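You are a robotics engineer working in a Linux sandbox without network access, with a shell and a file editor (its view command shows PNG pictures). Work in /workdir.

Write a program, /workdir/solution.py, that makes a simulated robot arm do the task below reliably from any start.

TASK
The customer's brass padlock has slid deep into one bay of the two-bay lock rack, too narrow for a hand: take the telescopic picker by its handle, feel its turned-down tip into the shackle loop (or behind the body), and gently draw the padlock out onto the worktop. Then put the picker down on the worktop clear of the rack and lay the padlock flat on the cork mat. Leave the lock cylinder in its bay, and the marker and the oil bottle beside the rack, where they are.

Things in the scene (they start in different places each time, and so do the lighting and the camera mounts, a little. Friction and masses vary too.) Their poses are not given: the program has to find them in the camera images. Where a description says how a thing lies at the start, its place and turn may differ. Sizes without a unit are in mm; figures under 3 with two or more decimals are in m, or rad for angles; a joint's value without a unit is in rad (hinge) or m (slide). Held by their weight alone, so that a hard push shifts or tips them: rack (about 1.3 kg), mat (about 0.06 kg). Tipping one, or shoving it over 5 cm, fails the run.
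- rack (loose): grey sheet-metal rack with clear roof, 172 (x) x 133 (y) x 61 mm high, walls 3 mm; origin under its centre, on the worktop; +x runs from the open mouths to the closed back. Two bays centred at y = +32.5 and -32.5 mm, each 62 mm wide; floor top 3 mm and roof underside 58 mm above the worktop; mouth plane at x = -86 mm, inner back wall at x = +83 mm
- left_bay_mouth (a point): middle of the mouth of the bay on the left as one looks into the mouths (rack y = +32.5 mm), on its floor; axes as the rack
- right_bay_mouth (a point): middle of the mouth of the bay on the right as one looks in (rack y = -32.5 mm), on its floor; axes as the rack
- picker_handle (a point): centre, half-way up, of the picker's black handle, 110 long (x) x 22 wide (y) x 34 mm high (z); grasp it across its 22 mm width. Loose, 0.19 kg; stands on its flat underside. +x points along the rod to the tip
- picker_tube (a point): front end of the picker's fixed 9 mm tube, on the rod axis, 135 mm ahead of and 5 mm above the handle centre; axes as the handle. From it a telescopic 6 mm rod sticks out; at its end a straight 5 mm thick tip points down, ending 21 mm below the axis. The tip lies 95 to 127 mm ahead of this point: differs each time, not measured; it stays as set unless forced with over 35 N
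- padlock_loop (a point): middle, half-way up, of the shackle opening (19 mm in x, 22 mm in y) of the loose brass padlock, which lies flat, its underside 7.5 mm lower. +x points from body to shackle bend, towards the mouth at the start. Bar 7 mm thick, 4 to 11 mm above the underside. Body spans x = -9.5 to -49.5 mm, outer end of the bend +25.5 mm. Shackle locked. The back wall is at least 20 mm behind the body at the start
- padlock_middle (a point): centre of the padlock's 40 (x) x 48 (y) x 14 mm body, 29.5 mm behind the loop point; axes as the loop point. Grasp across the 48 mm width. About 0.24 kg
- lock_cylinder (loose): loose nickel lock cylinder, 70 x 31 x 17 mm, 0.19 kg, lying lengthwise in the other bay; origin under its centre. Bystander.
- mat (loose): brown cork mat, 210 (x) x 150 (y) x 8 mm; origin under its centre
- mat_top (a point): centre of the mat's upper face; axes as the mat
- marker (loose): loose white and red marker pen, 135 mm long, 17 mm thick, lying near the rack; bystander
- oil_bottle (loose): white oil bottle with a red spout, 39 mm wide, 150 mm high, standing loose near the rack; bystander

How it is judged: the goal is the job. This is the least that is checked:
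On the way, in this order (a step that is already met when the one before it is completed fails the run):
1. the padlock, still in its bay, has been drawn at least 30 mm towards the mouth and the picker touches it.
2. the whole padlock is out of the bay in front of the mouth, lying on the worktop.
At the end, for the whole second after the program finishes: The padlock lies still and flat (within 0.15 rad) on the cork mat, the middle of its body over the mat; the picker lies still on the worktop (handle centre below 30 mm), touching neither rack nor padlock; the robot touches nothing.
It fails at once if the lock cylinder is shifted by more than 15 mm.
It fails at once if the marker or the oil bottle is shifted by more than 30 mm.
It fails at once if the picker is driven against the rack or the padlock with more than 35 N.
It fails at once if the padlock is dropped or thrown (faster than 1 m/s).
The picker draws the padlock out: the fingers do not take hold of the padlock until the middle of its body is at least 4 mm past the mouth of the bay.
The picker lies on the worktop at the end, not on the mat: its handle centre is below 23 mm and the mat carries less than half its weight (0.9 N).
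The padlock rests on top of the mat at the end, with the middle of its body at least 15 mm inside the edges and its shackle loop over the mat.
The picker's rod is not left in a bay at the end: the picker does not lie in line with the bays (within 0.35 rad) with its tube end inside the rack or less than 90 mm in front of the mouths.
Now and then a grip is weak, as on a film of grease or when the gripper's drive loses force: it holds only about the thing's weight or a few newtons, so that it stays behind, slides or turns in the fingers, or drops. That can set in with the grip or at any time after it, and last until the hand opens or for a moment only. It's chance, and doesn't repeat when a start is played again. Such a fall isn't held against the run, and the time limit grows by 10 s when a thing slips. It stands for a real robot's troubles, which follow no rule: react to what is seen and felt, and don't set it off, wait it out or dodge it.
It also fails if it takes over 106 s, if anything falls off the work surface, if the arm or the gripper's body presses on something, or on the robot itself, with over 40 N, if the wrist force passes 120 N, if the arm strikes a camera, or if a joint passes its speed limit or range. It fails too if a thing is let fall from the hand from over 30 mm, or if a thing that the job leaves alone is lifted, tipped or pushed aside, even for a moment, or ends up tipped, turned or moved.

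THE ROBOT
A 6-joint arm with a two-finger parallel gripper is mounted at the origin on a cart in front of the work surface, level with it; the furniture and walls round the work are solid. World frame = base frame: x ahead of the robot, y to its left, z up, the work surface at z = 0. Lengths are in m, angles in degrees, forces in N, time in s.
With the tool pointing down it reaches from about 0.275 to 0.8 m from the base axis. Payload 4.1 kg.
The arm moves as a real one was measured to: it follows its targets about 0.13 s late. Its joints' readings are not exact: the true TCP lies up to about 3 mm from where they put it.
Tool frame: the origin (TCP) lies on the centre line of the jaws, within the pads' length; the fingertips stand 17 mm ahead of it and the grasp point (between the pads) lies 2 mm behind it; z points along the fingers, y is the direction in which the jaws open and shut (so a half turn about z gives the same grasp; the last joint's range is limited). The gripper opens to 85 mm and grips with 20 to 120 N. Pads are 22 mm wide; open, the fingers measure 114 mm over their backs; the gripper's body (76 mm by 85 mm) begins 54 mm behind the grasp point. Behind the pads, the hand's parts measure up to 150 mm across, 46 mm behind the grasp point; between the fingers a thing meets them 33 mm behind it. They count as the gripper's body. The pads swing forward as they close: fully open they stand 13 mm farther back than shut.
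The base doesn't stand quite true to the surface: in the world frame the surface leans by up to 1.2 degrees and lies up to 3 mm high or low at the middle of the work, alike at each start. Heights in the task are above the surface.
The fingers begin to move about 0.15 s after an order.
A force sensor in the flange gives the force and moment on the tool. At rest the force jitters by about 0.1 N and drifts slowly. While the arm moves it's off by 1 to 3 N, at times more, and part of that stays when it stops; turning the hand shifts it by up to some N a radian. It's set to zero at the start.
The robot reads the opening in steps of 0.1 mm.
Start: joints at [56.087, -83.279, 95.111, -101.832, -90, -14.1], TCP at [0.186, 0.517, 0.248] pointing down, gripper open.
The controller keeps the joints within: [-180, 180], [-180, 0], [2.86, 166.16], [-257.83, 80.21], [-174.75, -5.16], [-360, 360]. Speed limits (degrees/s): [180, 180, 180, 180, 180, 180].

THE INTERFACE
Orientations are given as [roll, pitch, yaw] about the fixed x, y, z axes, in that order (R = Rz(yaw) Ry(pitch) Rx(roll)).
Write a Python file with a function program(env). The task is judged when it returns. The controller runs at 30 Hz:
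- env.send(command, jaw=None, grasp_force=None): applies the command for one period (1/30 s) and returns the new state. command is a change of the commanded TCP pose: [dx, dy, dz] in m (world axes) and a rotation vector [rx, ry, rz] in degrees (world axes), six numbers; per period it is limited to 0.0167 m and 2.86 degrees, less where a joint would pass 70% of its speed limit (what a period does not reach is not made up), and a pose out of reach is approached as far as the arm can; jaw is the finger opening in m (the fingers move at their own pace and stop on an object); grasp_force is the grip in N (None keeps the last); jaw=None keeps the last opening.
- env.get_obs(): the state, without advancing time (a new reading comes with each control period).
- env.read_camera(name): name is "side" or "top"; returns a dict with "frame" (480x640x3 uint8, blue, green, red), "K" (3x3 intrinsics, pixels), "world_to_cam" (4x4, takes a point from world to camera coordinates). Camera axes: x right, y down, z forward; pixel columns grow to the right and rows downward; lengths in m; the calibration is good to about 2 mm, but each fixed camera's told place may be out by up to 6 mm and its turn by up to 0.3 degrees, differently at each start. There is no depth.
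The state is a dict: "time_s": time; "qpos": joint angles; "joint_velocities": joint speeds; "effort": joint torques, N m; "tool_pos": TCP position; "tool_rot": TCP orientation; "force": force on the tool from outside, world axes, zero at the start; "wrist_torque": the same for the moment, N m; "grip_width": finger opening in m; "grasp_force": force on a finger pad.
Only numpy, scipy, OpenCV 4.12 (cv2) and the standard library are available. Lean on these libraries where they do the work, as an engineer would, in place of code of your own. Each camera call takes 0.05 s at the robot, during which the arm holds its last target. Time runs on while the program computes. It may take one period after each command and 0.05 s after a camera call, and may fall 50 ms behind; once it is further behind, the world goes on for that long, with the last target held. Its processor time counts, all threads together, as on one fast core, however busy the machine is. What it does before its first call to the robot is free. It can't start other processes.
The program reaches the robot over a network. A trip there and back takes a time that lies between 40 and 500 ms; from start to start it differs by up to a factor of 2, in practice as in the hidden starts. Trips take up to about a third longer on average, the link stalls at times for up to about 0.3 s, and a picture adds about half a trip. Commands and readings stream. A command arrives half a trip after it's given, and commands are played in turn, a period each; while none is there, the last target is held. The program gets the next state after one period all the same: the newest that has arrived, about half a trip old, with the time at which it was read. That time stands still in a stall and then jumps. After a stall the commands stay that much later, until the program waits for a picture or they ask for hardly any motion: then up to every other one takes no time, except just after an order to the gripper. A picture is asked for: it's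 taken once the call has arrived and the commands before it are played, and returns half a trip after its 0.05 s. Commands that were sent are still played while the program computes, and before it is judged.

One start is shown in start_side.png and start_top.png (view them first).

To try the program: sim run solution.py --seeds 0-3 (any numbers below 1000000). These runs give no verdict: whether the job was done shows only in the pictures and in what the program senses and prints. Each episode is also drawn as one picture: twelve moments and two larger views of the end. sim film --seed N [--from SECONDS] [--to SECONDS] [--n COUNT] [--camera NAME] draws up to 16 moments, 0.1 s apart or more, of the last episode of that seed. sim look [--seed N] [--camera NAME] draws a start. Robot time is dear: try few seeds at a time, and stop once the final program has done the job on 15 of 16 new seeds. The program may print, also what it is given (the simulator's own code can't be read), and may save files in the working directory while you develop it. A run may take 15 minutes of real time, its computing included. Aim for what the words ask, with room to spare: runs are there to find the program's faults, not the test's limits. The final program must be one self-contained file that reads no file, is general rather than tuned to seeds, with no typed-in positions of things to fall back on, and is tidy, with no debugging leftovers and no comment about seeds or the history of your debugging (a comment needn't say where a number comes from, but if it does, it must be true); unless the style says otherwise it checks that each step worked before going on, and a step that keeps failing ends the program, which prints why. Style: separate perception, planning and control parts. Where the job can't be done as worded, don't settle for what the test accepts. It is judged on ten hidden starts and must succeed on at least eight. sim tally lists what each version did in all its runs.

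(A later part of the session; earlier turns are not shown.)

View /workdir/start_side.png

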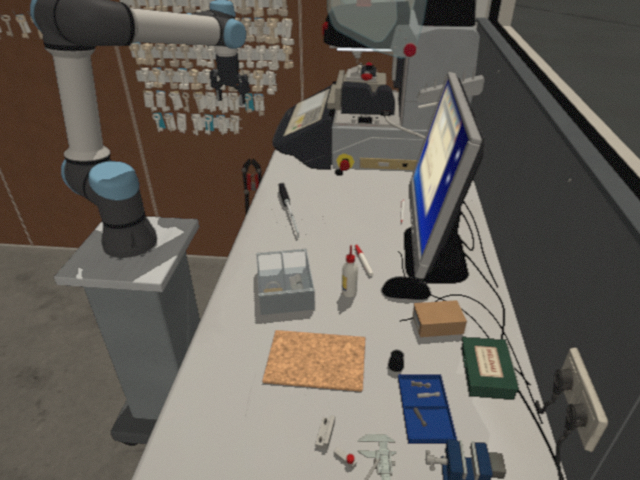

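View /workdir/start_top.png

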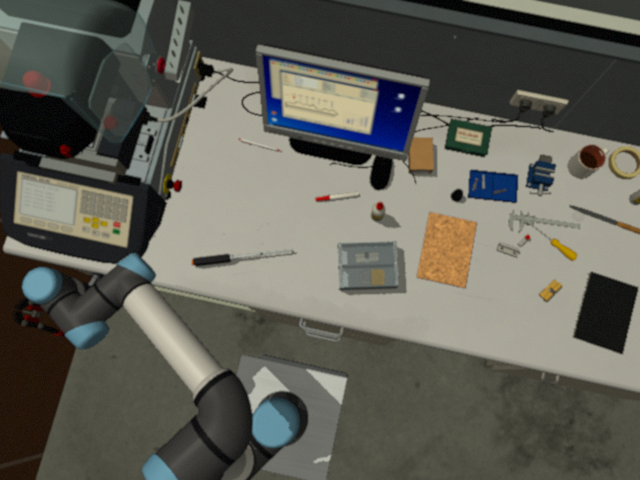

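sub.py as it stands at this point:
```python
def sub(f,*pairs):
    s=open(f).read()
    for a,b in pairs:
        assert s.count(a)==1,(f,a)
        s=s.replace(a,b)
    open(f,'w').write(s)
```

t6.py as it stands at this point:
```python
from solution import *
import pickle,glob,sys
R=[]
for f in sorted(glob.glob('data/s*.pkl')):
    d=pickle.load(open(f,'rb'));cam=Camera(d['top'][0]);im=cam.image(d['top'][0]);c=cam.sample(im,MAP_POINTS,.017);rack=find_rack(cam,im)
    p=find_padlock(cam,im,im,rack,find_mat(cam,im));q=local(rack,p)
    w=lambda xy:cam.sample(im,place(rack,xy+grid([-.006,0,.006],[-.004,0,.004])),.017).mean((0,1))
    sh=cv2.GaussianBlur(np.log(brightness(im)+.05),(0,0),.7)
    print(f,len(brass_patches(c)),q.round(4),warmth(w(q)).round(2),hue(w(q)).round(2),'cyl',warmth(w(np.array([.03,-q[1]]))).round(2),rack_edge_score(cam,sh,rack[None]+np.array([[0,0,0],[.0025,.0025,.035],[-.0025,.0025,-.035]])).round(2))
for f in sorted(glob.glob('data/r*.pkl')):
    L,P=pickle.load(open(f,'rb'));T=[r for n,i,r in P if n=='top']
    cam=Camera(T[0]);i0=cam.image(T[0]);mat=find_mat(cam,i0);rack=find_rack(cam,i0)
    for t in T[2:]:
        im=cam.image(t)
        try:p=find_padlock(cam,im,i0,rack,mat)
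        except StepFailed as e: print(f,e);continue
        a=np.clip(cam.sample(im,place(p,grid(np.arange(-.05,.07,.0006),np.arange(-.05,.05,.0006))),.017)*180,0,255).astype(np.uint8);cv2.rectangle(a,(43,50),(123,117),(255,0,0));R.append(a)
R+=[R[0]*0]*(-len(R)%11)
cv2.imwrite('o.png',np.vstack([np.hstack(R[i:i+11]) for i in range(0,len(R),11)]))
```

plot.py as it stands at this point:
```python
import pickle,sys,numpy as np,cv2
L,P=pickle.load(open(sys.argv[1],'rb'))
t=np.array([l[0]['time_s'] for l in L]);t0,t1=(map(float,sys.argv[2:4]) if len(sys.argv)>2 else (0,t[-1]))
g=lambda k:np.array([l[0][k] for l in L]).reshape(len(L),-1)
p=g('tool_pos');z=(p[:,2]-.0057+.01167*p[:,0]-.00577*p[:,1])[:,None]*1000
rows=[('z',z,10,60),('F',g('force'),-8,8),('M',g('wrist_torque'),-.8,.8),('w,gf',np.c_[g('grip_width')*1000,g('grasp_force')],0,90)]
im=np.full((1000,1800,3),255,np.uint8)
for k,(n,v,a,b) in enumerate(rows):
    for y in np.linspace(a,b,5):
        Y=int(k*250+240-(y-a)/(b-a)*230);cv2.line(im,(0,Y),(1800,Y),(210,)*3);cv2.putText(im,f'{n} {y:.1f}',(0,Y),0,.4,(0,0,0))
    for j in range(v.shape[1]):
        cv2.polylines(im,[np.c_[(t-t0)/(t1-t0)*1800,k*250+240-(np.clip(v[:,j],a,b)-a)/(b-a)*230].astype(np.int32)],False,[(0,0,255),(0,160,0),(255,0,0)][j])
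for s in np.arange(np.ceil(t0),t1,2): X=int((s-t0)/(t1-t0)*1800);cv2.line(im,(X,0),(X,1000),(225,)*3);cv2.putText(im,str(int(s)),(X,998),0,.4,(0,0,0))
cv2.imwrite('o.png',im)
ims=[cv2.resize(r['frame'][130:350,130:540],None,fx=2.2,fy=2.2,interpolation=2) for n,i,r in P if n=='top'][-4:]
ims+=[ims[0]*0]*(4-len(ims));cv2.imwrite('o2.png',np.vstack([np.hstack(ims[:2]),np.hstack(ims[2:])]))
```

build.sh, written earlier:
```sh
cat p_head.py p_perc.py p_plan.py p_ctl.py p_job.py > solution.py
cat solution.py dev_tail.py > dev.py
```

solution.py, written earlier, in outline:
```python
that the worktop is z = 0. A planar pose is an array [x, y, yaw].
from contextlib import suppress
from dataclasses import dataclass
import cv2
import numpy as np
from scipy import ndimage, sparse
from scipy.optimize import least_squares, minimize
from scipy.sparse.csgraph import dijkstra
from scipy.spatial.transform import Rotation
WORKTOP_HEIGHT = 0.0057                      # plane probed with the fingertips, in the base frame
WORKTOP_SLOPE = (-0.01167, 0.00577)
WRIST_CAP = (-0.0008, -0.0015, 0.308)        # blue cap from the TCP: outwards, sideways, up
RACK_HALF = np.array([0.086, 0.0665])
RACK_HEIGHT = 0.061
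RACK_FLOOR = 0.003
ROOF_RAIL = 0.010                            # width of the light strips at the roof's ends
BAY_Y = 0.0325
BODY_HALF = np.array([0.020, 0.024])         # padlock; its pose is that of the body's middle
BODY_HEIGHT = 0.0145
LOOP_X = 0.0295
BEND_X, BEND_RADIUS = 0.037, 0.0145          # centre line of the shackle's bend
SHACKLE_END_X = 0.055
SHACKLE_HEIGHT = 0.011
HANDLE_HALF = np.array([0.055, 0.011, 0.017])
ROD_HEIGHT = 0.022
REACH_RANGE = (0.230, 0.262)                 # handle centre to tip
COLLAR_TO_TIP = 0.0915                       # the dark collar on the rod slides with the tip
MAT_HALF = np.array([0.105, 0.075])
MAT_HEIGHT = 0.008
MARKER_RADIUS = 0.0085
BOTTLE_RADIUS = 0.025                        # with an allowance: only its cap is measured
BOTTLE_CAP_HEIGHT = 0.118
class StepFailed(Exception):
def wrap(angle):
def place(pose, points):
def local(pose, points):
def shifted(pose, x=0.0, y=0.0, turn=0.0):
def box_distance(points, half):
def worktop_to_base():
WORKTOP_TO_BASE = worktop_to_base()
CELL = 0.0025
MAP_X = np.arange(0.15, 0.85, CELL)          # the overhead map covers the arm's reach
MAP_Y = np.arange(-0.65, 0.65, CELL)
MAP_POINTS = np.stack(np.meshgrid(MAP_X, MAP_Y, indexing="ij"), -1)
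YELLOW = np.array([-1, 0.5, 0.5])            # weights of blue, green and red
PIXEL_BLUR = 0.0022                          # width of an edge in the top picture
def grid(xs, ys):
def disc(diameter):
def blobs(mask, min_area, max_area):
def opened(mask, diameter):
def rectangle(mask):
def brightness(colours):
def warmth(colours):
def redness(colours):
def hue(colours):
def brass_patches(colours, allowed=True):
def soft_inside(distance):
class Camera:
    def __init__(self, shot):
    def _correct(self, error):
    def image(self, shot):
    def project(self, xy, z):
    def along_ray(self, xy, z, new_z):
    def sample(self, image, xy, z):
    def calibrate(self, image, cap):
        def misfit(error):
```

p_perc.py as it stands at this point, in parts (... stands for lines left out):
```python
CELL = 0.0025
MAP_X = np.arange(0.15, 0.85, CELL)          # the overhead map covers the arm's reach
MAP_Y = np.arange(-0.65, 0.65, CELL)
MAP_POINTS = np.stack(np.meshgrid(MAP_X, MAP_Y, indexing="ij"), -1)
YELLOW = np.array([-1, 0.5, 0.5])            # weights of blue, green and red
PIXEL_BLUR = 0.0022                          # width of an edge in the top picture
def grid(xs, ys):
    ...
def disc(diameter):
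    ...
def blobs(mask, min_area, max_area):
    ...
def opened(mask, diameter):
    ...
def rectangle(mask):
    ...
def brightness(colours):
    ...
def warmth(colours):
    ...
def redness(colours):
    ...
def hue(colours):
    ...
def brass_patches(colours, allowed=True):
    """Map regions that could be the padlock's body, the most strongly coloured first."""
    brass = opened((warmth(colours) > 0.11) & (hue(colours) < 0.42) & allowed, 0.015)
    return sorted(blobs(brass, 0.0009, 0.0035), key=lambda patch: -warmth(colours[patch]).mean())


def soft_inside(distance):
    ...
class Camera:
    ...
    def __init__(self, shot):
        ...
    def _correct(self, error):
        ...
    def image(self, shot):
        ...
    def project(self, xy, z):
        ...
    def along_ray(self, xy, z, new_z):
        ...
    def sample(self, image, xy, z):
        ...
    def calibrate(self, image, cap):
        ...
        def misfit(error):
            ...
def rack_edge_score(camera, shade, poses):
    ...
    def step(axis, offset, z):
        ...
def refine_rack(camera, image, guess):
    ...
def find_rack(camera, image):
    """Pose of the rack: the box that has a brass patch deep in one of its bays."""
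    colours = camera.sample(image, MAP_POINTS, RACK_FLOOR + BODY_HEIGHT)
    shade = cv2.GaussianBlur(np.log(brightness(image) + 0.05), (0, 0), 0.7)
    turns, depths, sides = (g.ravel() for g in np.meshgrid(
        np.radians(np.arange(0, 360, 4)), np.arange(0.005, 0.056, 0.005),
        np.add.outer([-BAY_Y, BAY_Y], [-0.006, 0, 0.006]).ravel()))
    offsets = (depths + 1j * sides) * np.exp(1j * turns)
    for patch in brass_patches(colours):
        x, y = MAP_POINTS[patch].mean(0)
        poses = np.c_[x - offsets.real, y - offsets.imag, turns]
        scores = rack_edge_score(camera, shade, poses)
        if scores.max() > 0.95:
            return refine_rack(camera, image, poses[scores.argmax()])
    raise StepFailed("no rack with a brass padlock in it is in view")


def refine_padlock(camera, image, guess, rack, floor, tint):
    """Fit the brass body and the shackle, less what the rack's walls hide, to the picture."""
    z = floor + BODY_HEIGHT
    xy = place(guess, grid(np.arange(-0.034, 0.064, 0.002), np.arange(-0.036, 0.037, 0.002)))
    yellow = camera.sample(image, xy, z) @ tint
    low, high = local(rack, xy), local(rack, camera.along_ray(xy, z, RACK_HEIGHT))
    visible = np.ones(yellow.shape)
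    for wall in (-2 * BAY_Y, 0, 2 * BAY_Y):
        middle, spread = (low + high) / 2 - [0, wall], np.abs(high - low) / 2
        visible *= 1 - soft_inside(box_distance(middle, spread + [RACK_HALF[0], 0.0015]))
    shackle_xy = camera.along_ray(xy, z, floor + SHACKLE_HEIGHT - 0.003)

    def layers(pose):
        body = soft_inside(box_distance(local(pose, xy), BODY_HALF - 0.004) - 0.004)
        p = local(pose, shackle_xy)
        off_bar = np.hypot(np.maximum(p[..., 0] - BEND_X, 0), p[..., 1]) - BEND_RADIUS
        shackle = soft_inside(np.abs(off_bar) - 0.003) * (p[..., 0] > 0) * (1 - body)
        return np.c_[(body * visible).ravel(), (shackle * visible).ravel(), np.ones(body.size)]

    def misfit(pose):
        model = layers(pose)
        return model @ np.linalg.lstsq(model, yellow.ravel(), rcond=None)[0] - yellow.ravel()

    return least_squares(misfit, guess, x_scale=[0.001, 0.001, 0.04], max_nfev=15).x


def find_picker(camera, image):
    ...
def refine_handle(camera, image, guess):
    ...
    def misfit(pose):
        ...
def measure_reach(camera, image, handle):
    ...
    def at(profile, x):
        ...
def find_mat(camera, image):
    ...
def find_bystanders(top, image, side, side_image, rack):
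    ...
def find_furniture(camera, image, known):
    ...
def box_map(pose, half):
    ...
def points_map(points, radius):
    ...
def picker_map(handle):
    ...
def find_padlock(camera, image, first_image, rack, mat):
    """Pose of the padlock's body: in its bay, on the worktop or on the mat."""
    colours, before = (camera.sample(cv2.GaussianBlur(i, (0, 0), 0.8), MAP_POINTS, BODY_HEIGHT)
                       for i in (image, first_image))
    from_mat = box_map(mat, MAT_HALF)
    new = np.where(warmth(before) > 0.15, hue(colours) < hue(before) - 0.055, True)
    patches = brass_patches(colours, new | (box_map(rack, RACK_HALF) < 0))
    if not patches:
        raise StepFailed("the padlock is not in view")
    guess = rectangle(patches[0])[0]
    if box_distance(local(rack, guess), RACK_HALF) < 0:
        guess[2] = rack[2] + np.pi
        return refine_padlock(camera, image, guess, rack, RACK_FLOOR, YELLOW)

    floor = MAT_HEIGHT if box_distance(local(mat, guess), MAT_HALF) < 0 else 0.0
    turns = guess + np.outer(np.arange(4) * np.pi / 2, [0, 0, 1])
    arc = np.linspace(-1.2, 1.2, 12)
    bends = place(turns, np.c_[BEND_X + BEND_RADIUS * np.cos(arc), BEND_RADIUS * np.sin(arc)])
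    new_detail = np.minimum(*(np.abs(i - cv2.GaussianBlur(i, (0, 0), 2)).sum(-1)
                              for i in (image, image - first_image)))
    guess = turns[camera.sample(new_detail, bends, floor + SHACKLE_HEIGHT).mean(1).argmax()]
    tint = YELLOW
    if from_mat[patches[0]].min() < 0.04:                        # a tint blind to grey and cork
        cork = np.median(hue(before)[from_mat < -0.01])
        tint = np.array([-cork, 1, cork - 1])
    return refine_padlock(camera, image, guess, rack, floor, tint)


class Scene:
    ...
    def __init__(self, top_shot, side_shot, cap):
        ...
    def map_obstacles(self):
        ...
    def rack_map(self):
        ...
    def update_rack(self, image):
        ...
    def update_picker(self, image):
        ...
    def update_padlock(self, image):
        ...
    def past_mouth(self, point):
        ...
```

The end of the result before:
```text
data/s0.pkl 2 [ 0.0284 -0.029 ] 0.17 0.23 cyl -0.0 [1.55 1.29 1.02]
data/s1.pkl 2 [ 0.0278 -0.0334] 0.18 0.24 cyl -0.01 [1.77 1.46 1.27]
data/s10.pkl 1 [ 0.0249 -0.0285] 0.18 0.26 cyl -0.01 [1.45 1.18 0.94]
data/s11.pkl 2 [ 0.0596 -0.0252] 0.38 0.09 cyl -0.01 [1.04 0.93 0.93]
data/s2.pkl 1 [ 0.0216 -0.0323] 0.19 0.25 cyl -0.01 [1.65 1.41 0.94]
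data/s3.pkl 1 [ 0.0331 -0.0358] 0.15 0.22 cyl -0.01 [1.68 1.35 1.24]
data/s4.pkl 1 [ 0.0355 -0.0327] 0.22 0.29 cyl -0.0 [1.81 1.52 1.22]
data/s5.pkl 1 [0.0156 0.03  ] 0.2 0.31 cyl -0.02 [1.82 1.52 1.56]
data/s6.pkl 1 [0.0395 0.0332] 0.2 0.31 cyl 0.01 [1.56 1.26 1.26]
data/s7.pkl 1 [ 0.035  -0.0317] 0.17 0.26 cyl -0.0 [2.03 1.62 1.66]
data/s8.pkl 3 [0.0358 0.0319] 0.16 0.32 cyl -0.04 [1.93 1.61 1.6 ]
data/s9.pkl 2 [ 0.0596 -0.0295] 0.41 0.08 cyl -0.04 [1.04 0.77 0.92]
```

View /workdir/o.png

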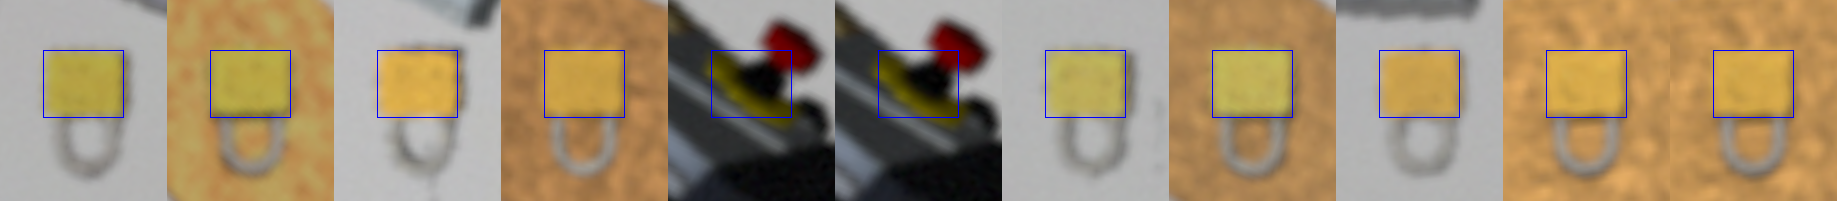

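```bash
cd /workdir; python3 - <<'E'
from sub import sub
sub('p_perc.py',
('''    brass = opened((warmth(colours) > 0.11) & (hue(colours) < 0.42) & allowed, 0.015)
    return sorted(blobs(brass, 0.0009, 0.0035), key=lambda patch: -warmth(colours[patch]).mean())
''','''    brass = opened((warmth(colours) > 0.08) & (hue(colours) < 0.42) & allowed, 0.015)
    patches = [patch for patch in blobs(brass, 0.0011, 0.0036)
               if 0.03 < rectangle(patch)[2] and rectangle(patch)[1] < 0.07]
    return sorted(patches, key=lambda patch: -warmth(colours[patch]).mean())
'''),
('''    for patch in brass_patches(colours):
''','''    best_score, best = 0.8, None
    for patch in brass_patches(colours):
'''),
('''        if scores.max() > 0.95:
            return refine_rack(camera, image, poses[scores.argmax()])
    raise StepFailed("no rack with a brass padlock in it is in view")
''','''        if scores.max() > best_score:
            best_score, best = scores.max(), poses[scores.argmax()]
    if best is None:
        raise StepFailed("no rack with a brass padlock in it is in view")
    return refine_rack(camera, image, best)
'''),
('''    patches = brass_patches(colours, new | (box_map(rack, RACK_HALF) < 0))
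''','''    under_roof = box_map(rack, RACK_HALF) < 0.012                # where brass looks pale
    patches = brass_patches(colours, new & (warmth(colours) > 0.2) | under_roof)
'''))
E
sh build.sh; python3 t6.py
```

View /workdir/o.png

```text
data/s0.pkl 1 [ 0.0286 -0.0291] 0.17 0.24 cyl -0.01 [1.54 1.26 1.03]
data/s1.pkl 1 [ 0.0278 -0.0337] 0.18 0.24 cyl -0.01 [1.77 1.44 1.29]
data/s10.pkl 2 [ 0.0249 -0.0286] 0.18 0.26 cyl -0.01 [1.45 1.18 0.95]
data/s11.pkl 1 [0.0193 0.0338] 0.21 0.27 cyl -0.01 [1.36 1.07 0.85]
data/s2.pkl 1 [ 0.0217 -0.0324] 0.19 0.25 cyl -0.01 [1.66 1.41 0.96]
data/s3.pkl 2 [ 0.0331 -0.0356] 0.15 0.22 cyl -0.01 [1.68 1.38 1.22]
data/s4.pkl 1 [ 0.0354 -0.0327] 0.22 0.29 cyl -0.0 [1.8  1.53 1.22]
data/s5.pkl 1 [0.0156 0.0298] 0.2 0.31 cyl -0.02 [1.81 1.51 1.58]
data/s6.pkl 1 [0.0395 0.0331] 0.2 0.31 cyl 0.01 [1.56 1.26 1.27]
data/s7.pkl 1 [ 0.035  -0.0306] 0.17 0.26 cyl -0.0 [2.04 1.7  1.52]
data/s8.pkl 1 [0.0358 0.0319] 0.16 0.32 cyl -0.04 [1.93 1.61 1.61]
data/s9.pkl 1 [0.0332 0.0364] 0.21 0.3 cyl -0.01 [1.84 1.4  1.47]
```

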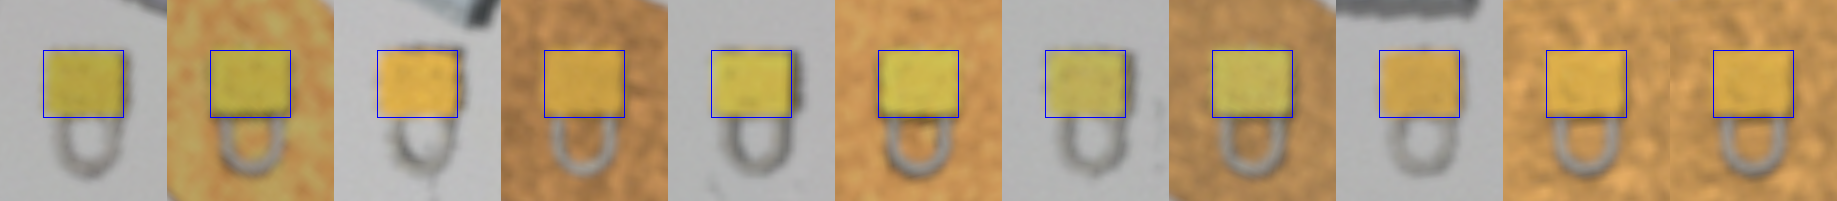

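```bash
cd /workdir; python3 - <<'E'
from sub import sub
sub('p_perc.py',
('''    brass = opened((warmth(colours) > 0.08) & (hue(colours) < 0.42) & allowed, 0.015)
    patches = [patch for patch in blobs(brass, 0.0011, 0.0036)
               if 0.03 < rectangle(patch)[2] and rectangle(patch)[1] < 0.07]
''','''    brass = opened((warmth(colours) > 0.08) & (hue(colours) < 0.42) & allowed, 0.008)
    whole = ~opened(~brass, ROOF_RAIL + 0.01)                    # a roof rail may cut across it
    patches = [patch for patch in blobs(opened(whole, 0.015), 0.0009, 0.0036)
               if 0.022 < rectangle(patch)[2] and rectangle(patch)[1] < 0.07]
'''),
('''    shackle_xy =''','''    rail = high + [RACK_HALF[0] - ROOF_RAIL / 2, 0]
    visible *= 1 - soft_inside(box_distance(rail, [ROOF_RAIL / 2, RACK_HALF[1]]))
    roofed = soft_inside(box_distance(high, RACK_HALF))
    shackle_xy ='''),
('''        return np.c_[(body * visible).ravel(), (shackle * visible).ravel(), np.ones(body.size)]
''','''        return np.stack([body * visible, body * visible * roofed, shackle * visible, roofed,
                         np.ones(body.shape)], -1).reshape(-1, 5)
'''),
('rcond=None','rcond=1e-3'),
('''    if box_distance(local(rack, guess), RACK_HALF) < 0:
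''','''    if box_distance(local(rack, guess), RACK_HALF) < 0.012:
'''),
('new & (warmth(colours) > 0.2) | under_roof)','new & (warmth(colours) > 0.2) | under_roof)'),
)
E
sh build.sh; python3 t6.py; sim run dev.py --seeds 12-17
```

```text
data/s0.pkl 2 [ 0.0285 -0.029 ] 0.17 0.24 cyl -0.0 [1.54 1.26 1.03]
data/s1.pkl 2 [ 0.0279 -0.0336] 0.18 0.24 cyl -0.01 [1.77 1.44 1.29]
data/s10.pkl 1 [ 0.0249 -0.0285] 0.18 0.26 cyl -0.01 [1.45 1.18 0.95]
data/s11.pkl 2 [0.0193 0.0338] 0.21 0.27 cyl -0.01 [1.36 1.07 0.85]
data/s2.pkl 1 [ 0.0217 -0.0321] 0.19 0.25 cyl -0.01 [1.66 1.41 0.96]
data/s3.pkl 3 [ 0.0331 -0.0353] 0.15 0.22 cyl -0.01 [1.68 1.38 1.22]
data/s4.pkl 1 [ 0.0355 -0.0325] 0.22 0.29 cyl -0.0 [1.8  1.53 1.22]
data/s5.pkl 1 [0.0156 0.0298] 0.2 0.31 cyl -0.02 [1.81 1.51 1.58]
data/s6.pkl 1 [0.0395 0.0331] 0.2 0.31 cyl 0.01 [1.56 1.26 1.27]
data/s7.pkl 2 [ 0.035  -0.0304] 0.17 0.26 cyl 0.0 [2.04 1.7  1.52]
data/s8.pkl 1 [0.0358 0.0319] 0.16 0.32 cyl -0.04 [1.93 1.61 1.61]
data/s9.pkl 1 [0.0332 0.0364] 0.21 0.3 cyl -0.01 [1.84 1.4  1.47]
seed 12: ran (44.93 s, 0.74 s of it while the program computed)
  peaks (forces smoothed over 0.04 s; joint_speed as a share of its limit): {'wrist_N': 7.09, 'joint_speed': 0.32}
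  printed:
     10.6 s  worktop touch -0.0006469293302607056
     16.1 s  bay touch 0.0030891766243146507
     16.1 s  the tip is in the loop
     29.0 s  the padlock is 65 mm past the mouth
     29.0 s  picker err [-7.8  1.9] 0.4 tip in padlock [45.2 -0.6] reach 0.2600
     38.3 s  carried at 0.02
     43.3 s  on mat [[-0.003, -0.012], [0.003, 0.017]]
     43.3 s  done: the padlock lies on the mat and the picker on the worktop
    data/r177438.pkl
seed 13: ran (45.03 s, 0.88 s of it while the program computed)
  peaks (forces smoothed over 0.04 s; joint_speed as a share of its limit): {'wrist_N': 30.2, 'joint_speed': 0.29}
  printed:
     10.0 s  worktop touch -0.0005752501185166338
     15.9 s  bay touch 0.0030797217125821254
     15.9 s  the tip is in the loop
     29.1 s  the padlock is 64 mm past the mouth
     29.1 s  picker err [-4.   1.4] 0.3 tip in padlock [46.5 -0.4] reach 0.2335
     37.6 s  carried at 0.02
     43.4 s  on mat [[-0.002, -0.012], [0.004, 0.017]]
     43.4 s  done: the padlock lies on the mat and the picker on the worktop
    data/r203668.pkl
seed 14: ran (44.12 s, 1.04 s of it while the program computed)
  peaks (forces smoothed over 0.04 s; joint_speed as a share of its limit): {'wrist_N': 15.89, 'joint_speed': 0.34}
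  printed:
     10.3 s  worktop touch 0.003634423974357009
     16.1 s  bay touch 0.002673946909854632
     16.1 s  the tip is in the loop
     27.9 s  the padlock is 66 mm past the mouth
     27.9 s  picker err [-1.6  3.1] 0.5 tip in padlock [44.   0.7] reach 0.2525
     37.3 s  carried at 0.02
     42.4 s  on mat [[0.003, -0.012], [-0.003, 0.017]]
     42.4 s  done: the padlock lies on the mat and the picker on the worktop
    data/r148267.pkl
seed 15: ran (59.76 s, 1.15 s of it while the program computed)
  peaks (forces smoothed over 0.04 s; joint_speed as a share of its limit): {'wrist_N': 2.54, 'joint_speed': 0.49}
  printed:
     11.1 s  the grip is lost: the fingers are 0 mm apart; putting the picker down
     11.1 s  the grip is lost: the fingers are 0 mm apart; letting go
     18.0 s  the padlock is -114 mm past the mouth
     18.0 s  picker err [-0.5 -0. ] 0.0 tip in padlock [732.7 492.2] reach 0.2510
     24.4 s  the grip is lost: the fingers are 0 mm apart; putting the picker down
     24.4 s  the grip is lost: the fingers are 0 mm apart; letting go
     31.3 s  the padlock is -115 mm past the mouth
     31.3 s  picker err [0.4 0. ] 0.0 tip in padlock [730.  496.4] reach 0.2510
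     37.8 s  the grip is lost: the fingers are 0 mm apart; putting the picker down
     37.8 s  the grip is lost: the fingers are 0 mm apart; letting go
     44.7 s  the padlock is -115 mm past the mouth
     44.7 s  picker err [ 0. -0.] -0.0 tip in padlock [731.6 493.6] reach 0.2510
     51.1 s  the grip is lost: the fingers are 0 mm apart; putting the picker down
     51.1 s  the grip is lost: the fingers are 0 mm apart; letting go
     58.0 s  the padlock is -115 mm past the mouth
     58.0 s  picker err [-0.5  0. ] 0.0 tip in padlock [730.9 494.6] reach 0.2510
    Stopped: the padlock is not out, or the picker not put aside, after several tries.
    data/r194105.pkl
seed 16: ran (46.68 s, 1.23 s of it while the program computed)
  peaks (forces smoothed over 0.04 s; joint_speed as a share of its limit): {'wrist_N': 5.96, 'joint_speed': 0.32}
  printed:
     12.3 s  worktop touch 9.999511625200224e-06
     17.8 s  bay touch 0.0025760342471534896
     17.8 s  the tip is in the loop
     30.4 s  the padlock is 81 mm past the mouth
     30.4 s  picker err [0.3 0.2] 0.0 tip in padlock [49.3  0.4] reach 0.2350
     39.8 s  carried at 0.02
     44.9 s  on mat [[-0.001, 0.013], [0.004, -0.016]]
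     44.9 s  done: the padlock lies on the mat and the picker on the worktop
    data/r177990.pkl
seed 17: ran (44.76 s, 1.04 s of it while the program computed)
  peaks (forces smoothed over 0.04 s; joint_speed as a share of its limit): {'wrist_N': 10.94, 'joint_speed': 0.32}
  printed:
     11.6 s  worktop touch -0.0006001263483867187
     17.1 s  bay touch 0.0024856292858264173
     17.1 s  the tip is in the loop
     29.5 s  the padlock is 65 mm past the mouth
     29.5 s  picker err [-0.6 -0.3] 0.3 tip in padlock [46.8  0. ] reach 0.2505
     38.5 s  carried at 0.02
     43.1 s  on mat [[-0.003, 0.012], [0.007, -0.016]]
     43.1 s  done: the padlock lies on the mat and the picker on the worktop
    data/r136757.pkl
seed 12 drawn, picture: /workdir/pics/film_28_12.png
seed 13 drawn, picture: /workdir/pics/film_28_13.png
seed 14 drawn, picture: /workdir/pics/film_28_14.png
seed 15 drawn, picture: /workdir/pics/film_28_15.png
seed 16 drawn, picture: /workdir/pics/film_28_16.png
seed 17 drawn, picture: /workdir/pics/film_28_17.png
6 run
```

View /workdir/pics/film_28_15.png

```bash
cd /workdir; python3 plot.py data/r203668.pkl; cp o.png o3.png; python3 plot.py data/r148267.pkl; cp o.png o4.png; python3 plot.py data/r194105.pkl
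```

View /workdir/o2.png

View /workdir/o3.png

View /workdir/o4.png

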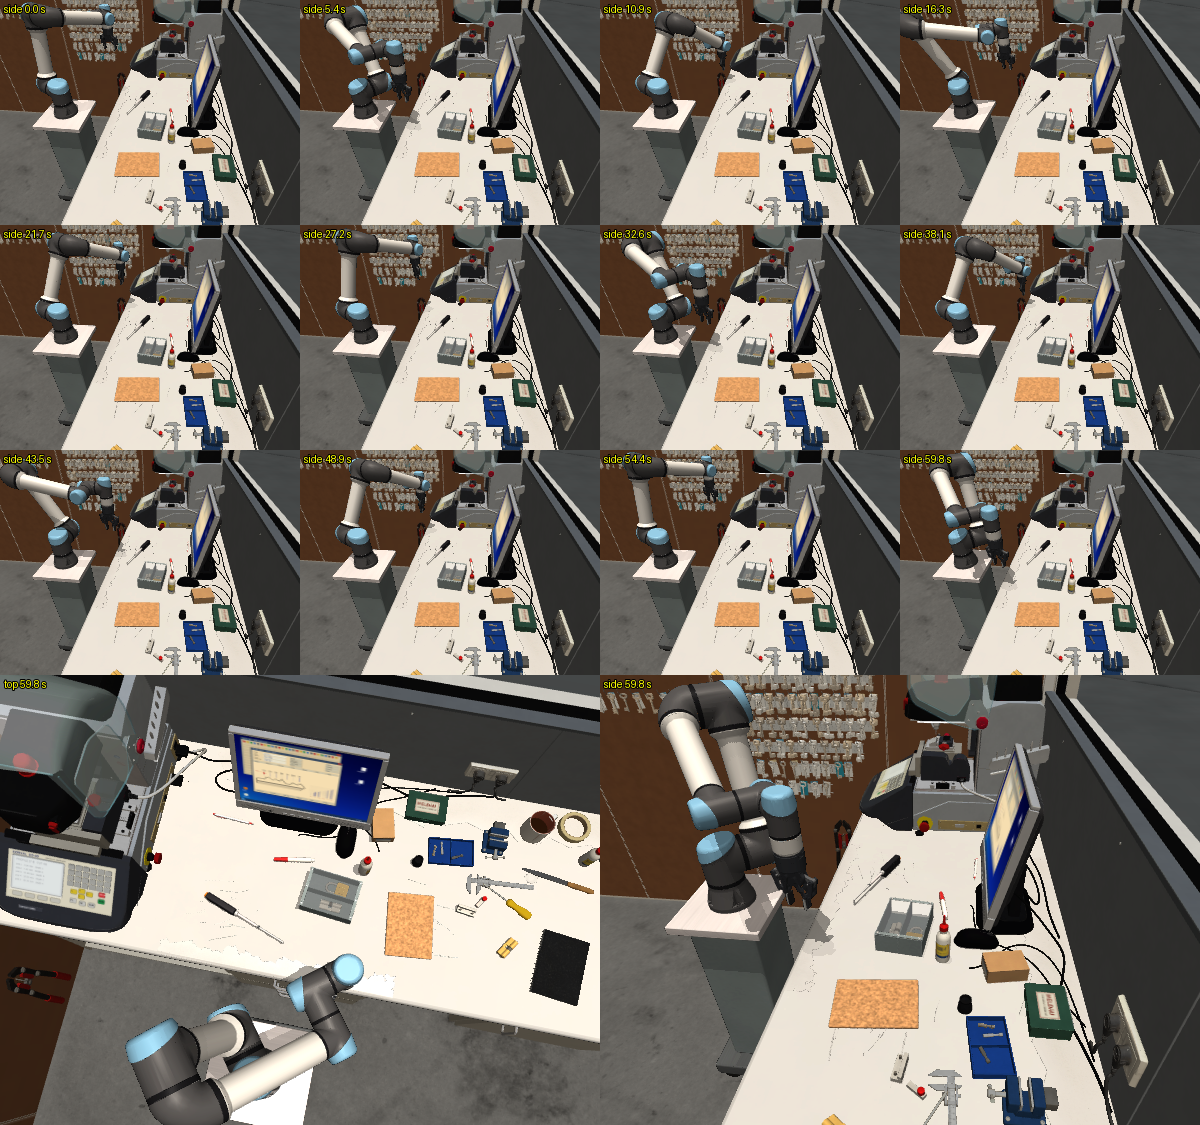

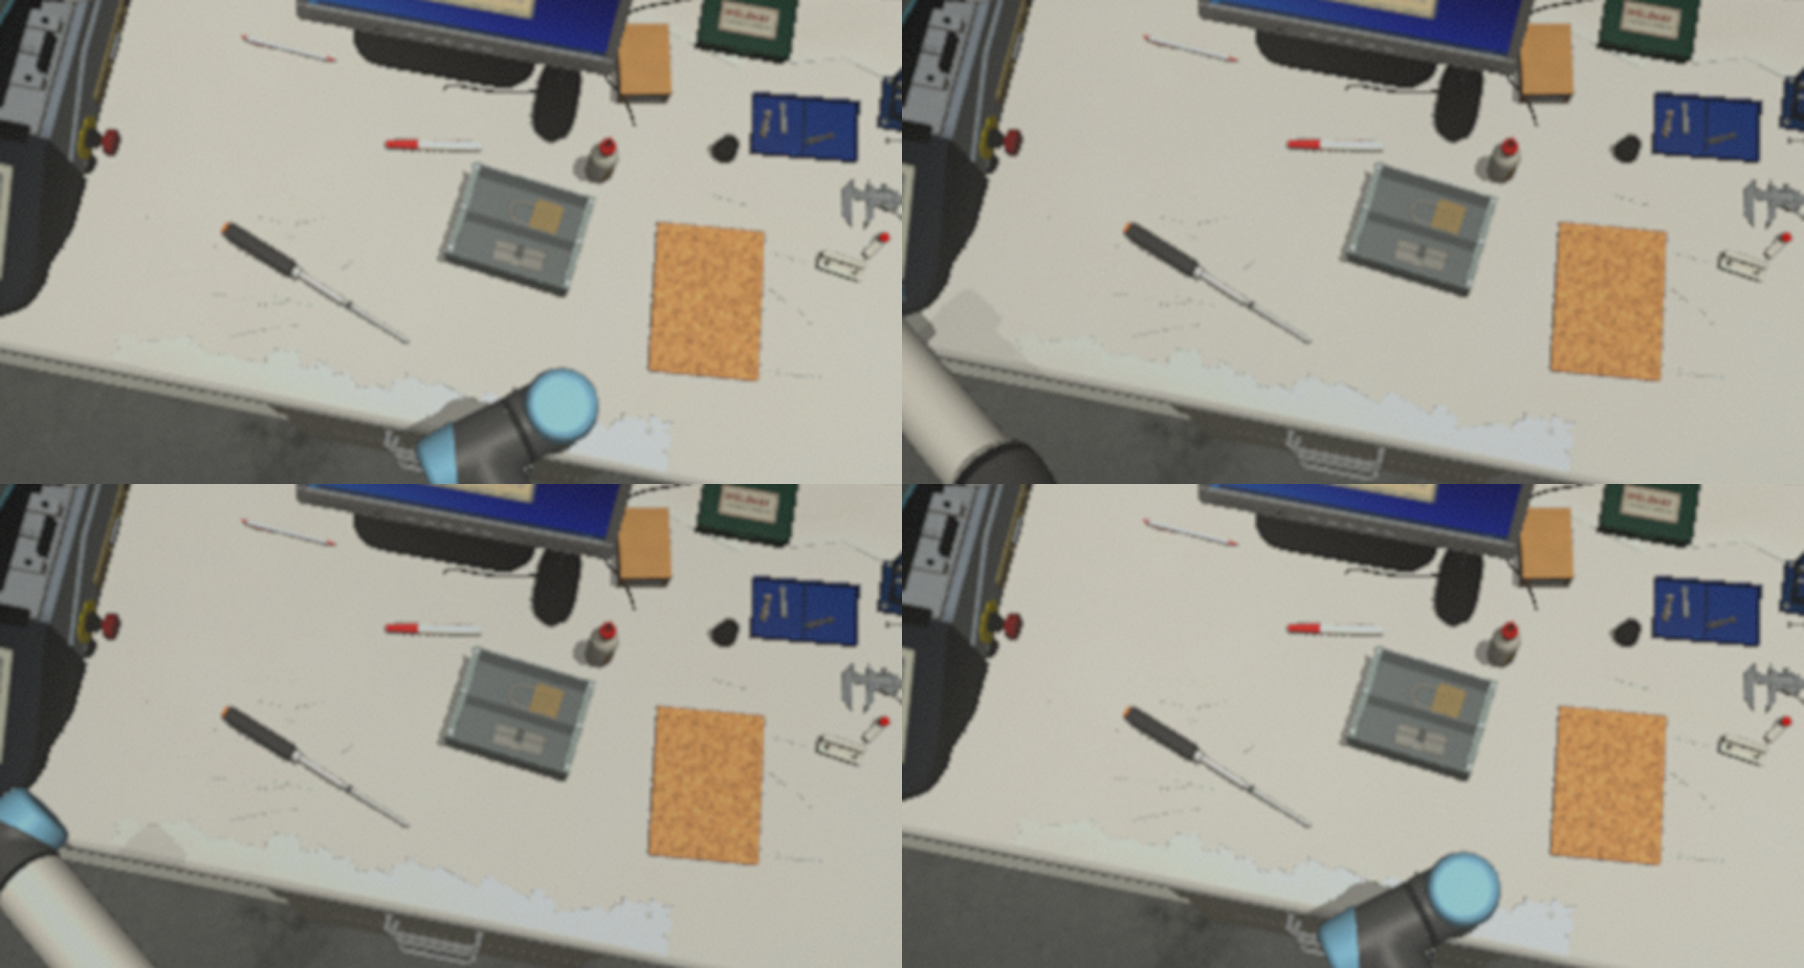

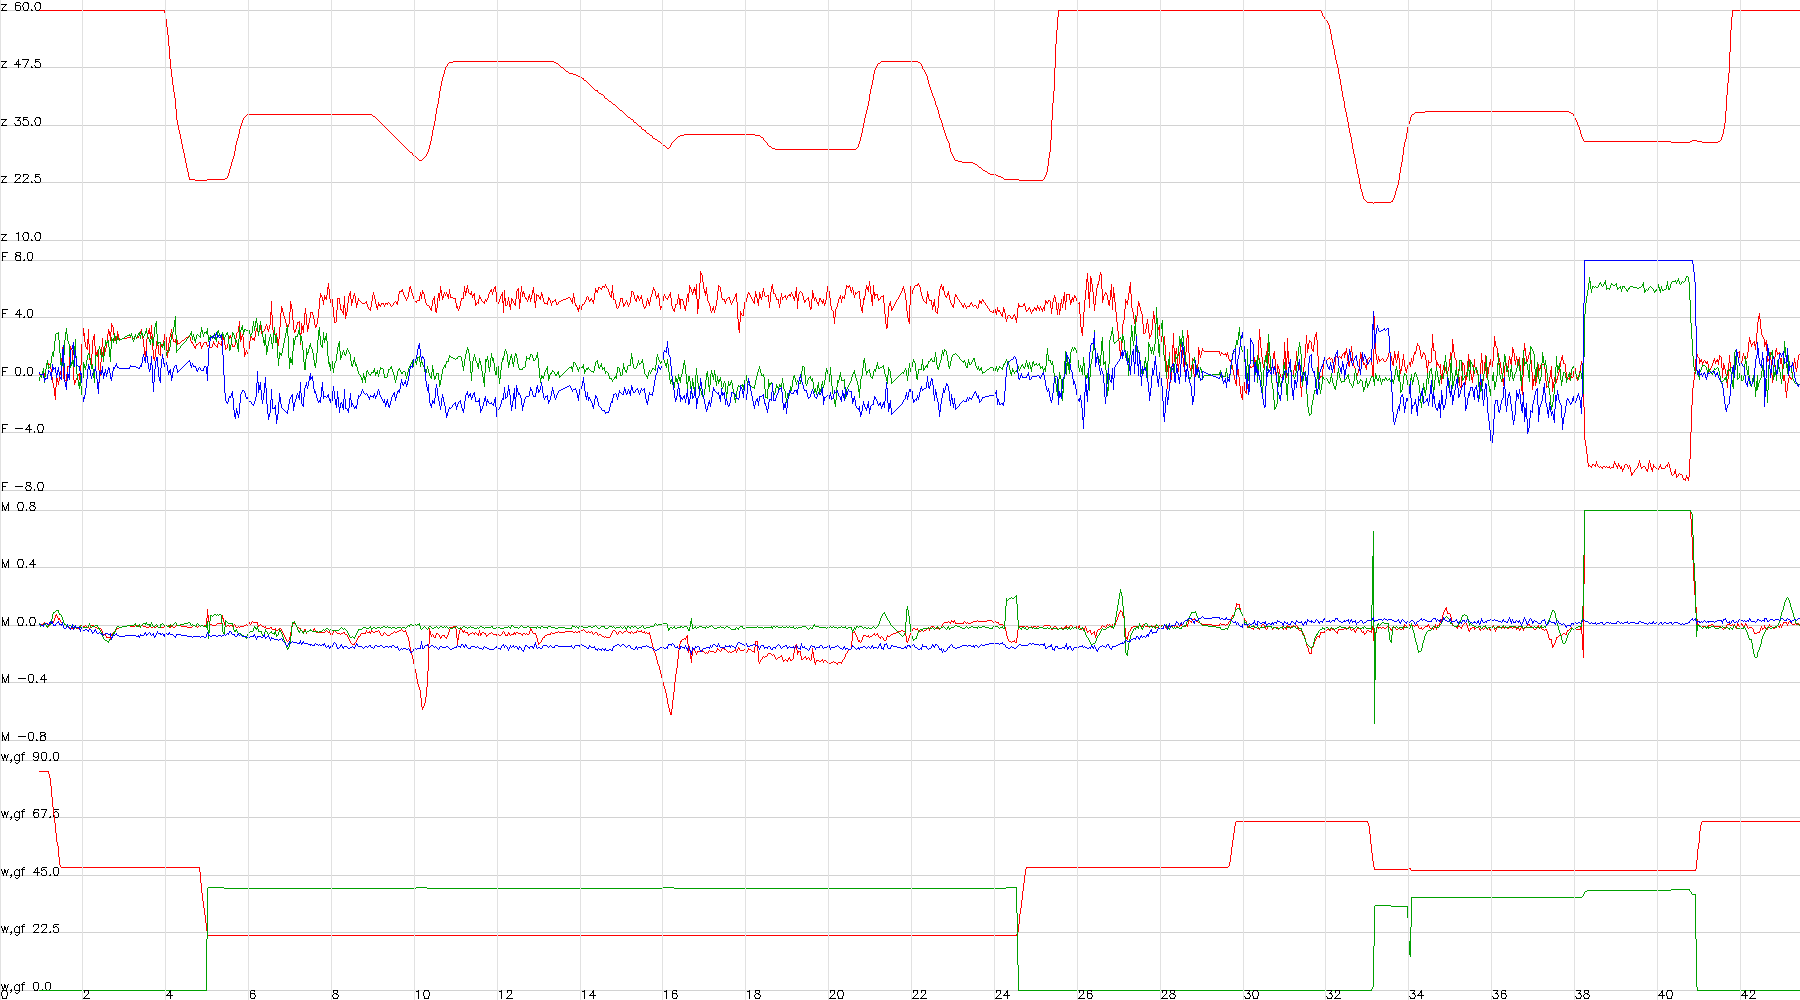

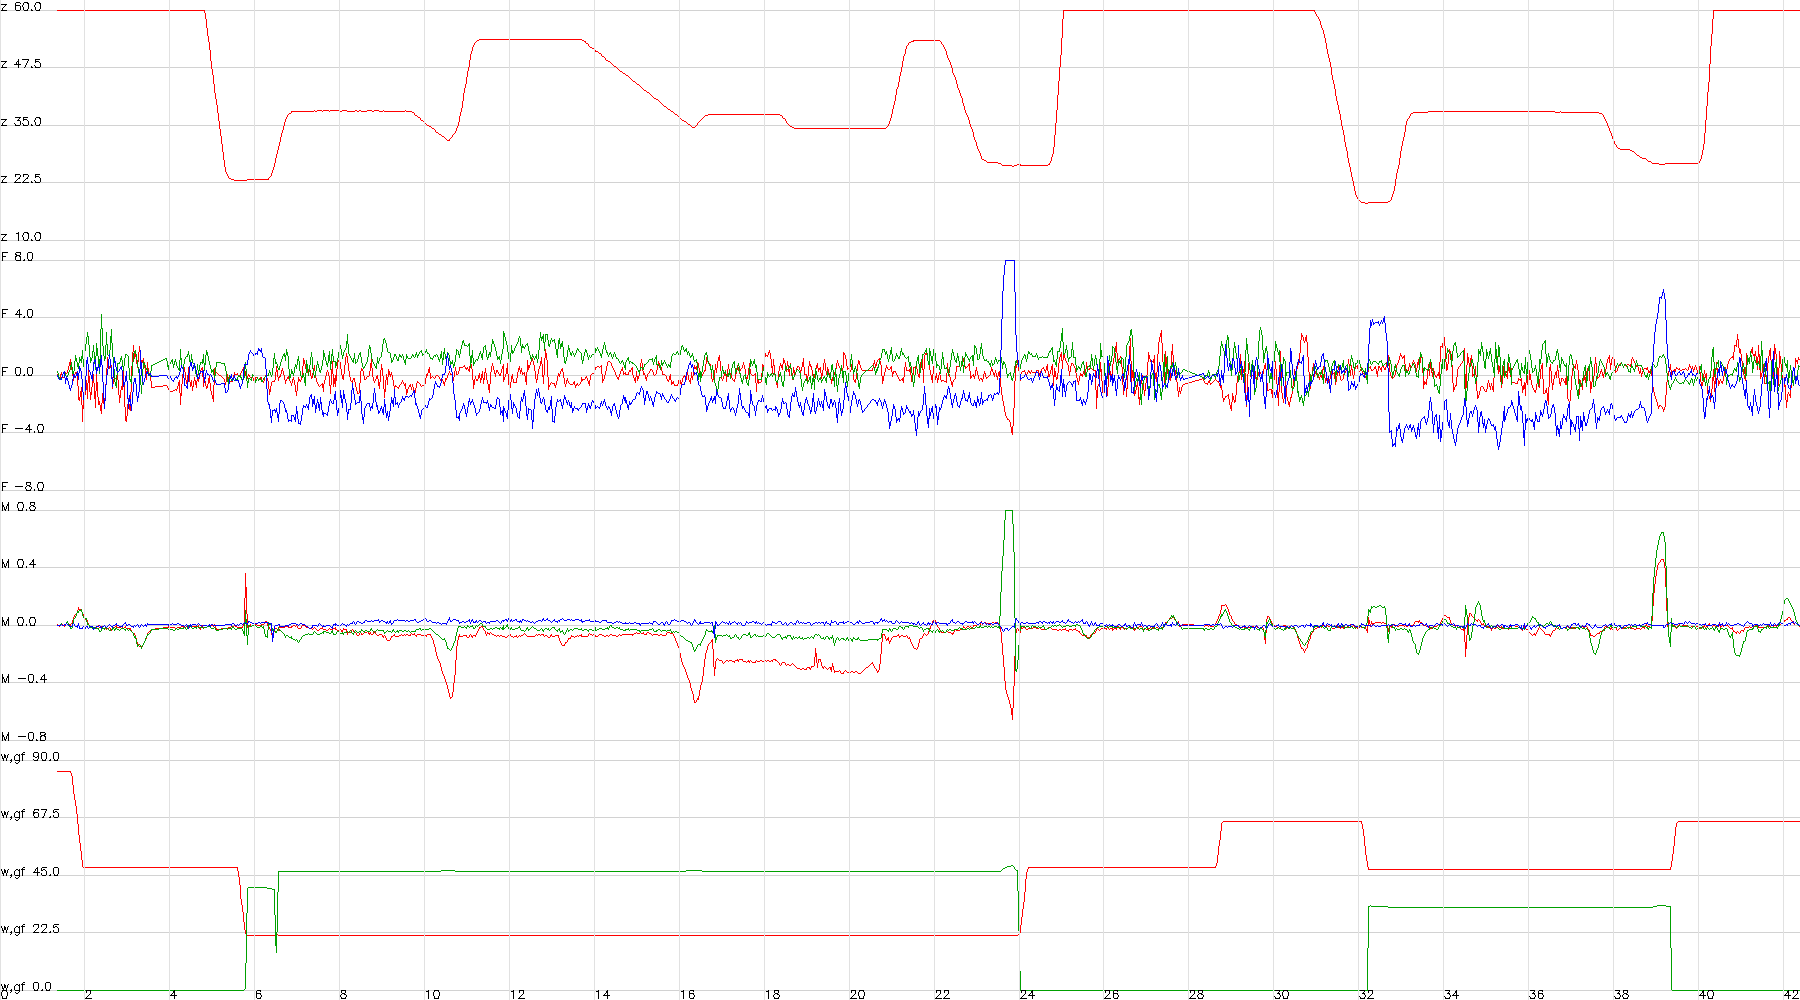

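```bash
cd /workdir; cat > t7.py <<'E'
from solution import *
import pickle,glob,sys
R=[]
for f in ['177438','76904','203668','177990','210812','127261']:
    L,P=pickle.load(open(f'data/r{f}.pkl','rb'));T=[r for n,i,r in P if n=='top']
    cam=Camera(T[0])
    for t in (T[0],T[2]):
        im=cam.image(t);pk=find_picker(cam,im);r=measure_reach(cam,im,pk);print(f,r)
        c=np.clip(cam.sample(im,place(pk,grid(np.arange(-.08,.29,.0004),np.arange(-.03,.03,.0004))),.022)*200,0,255).astype(np.uint8).transpose(1,0,2)[::-1].copy()
        cv2.rectangle(c,(62,47),(337,102),(0,0,255),1);x=int((r+.08)/.0004);cv2.line(c,(x,0),(x,50),(0,0,255));R.append(c)
cv2.imwrite('o.png',np.vstack([np.hstack(R[i:i+2]) for i in range(0,len(R),2)]))
L,P=pickle.load(open(f'data/r194105.pkl','rb'));cam=Camera(P[0][2]);im=cam.image(P[0][2]);c=cam.sample(im,MAP_POINTS,.017)
cv2.imwrite('o2.png',cv2.resize(np.vstack([brightness(c)*230,warmth(c)*500+50,redness(c)*1000+50]).clip(0,255).astype(np.uint8),None,fx=1.5,fy=1.5))
E
python3 t7.py
```

View /workdir/o.png

View /workdir/o2.png

```text
177438 0.26050000000000006
177438 0.26350000000000007
76904 0.25450000000000006
76904 0.256
203668 0.2335
203668 0.23650000000000002
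177990 0.23450000000000001
177990 0.23850000000000002
210812 0.23800000000000002
210812 0.23650000000000002
127261 0.24500000000000002
127261 0.25050000000000006
```

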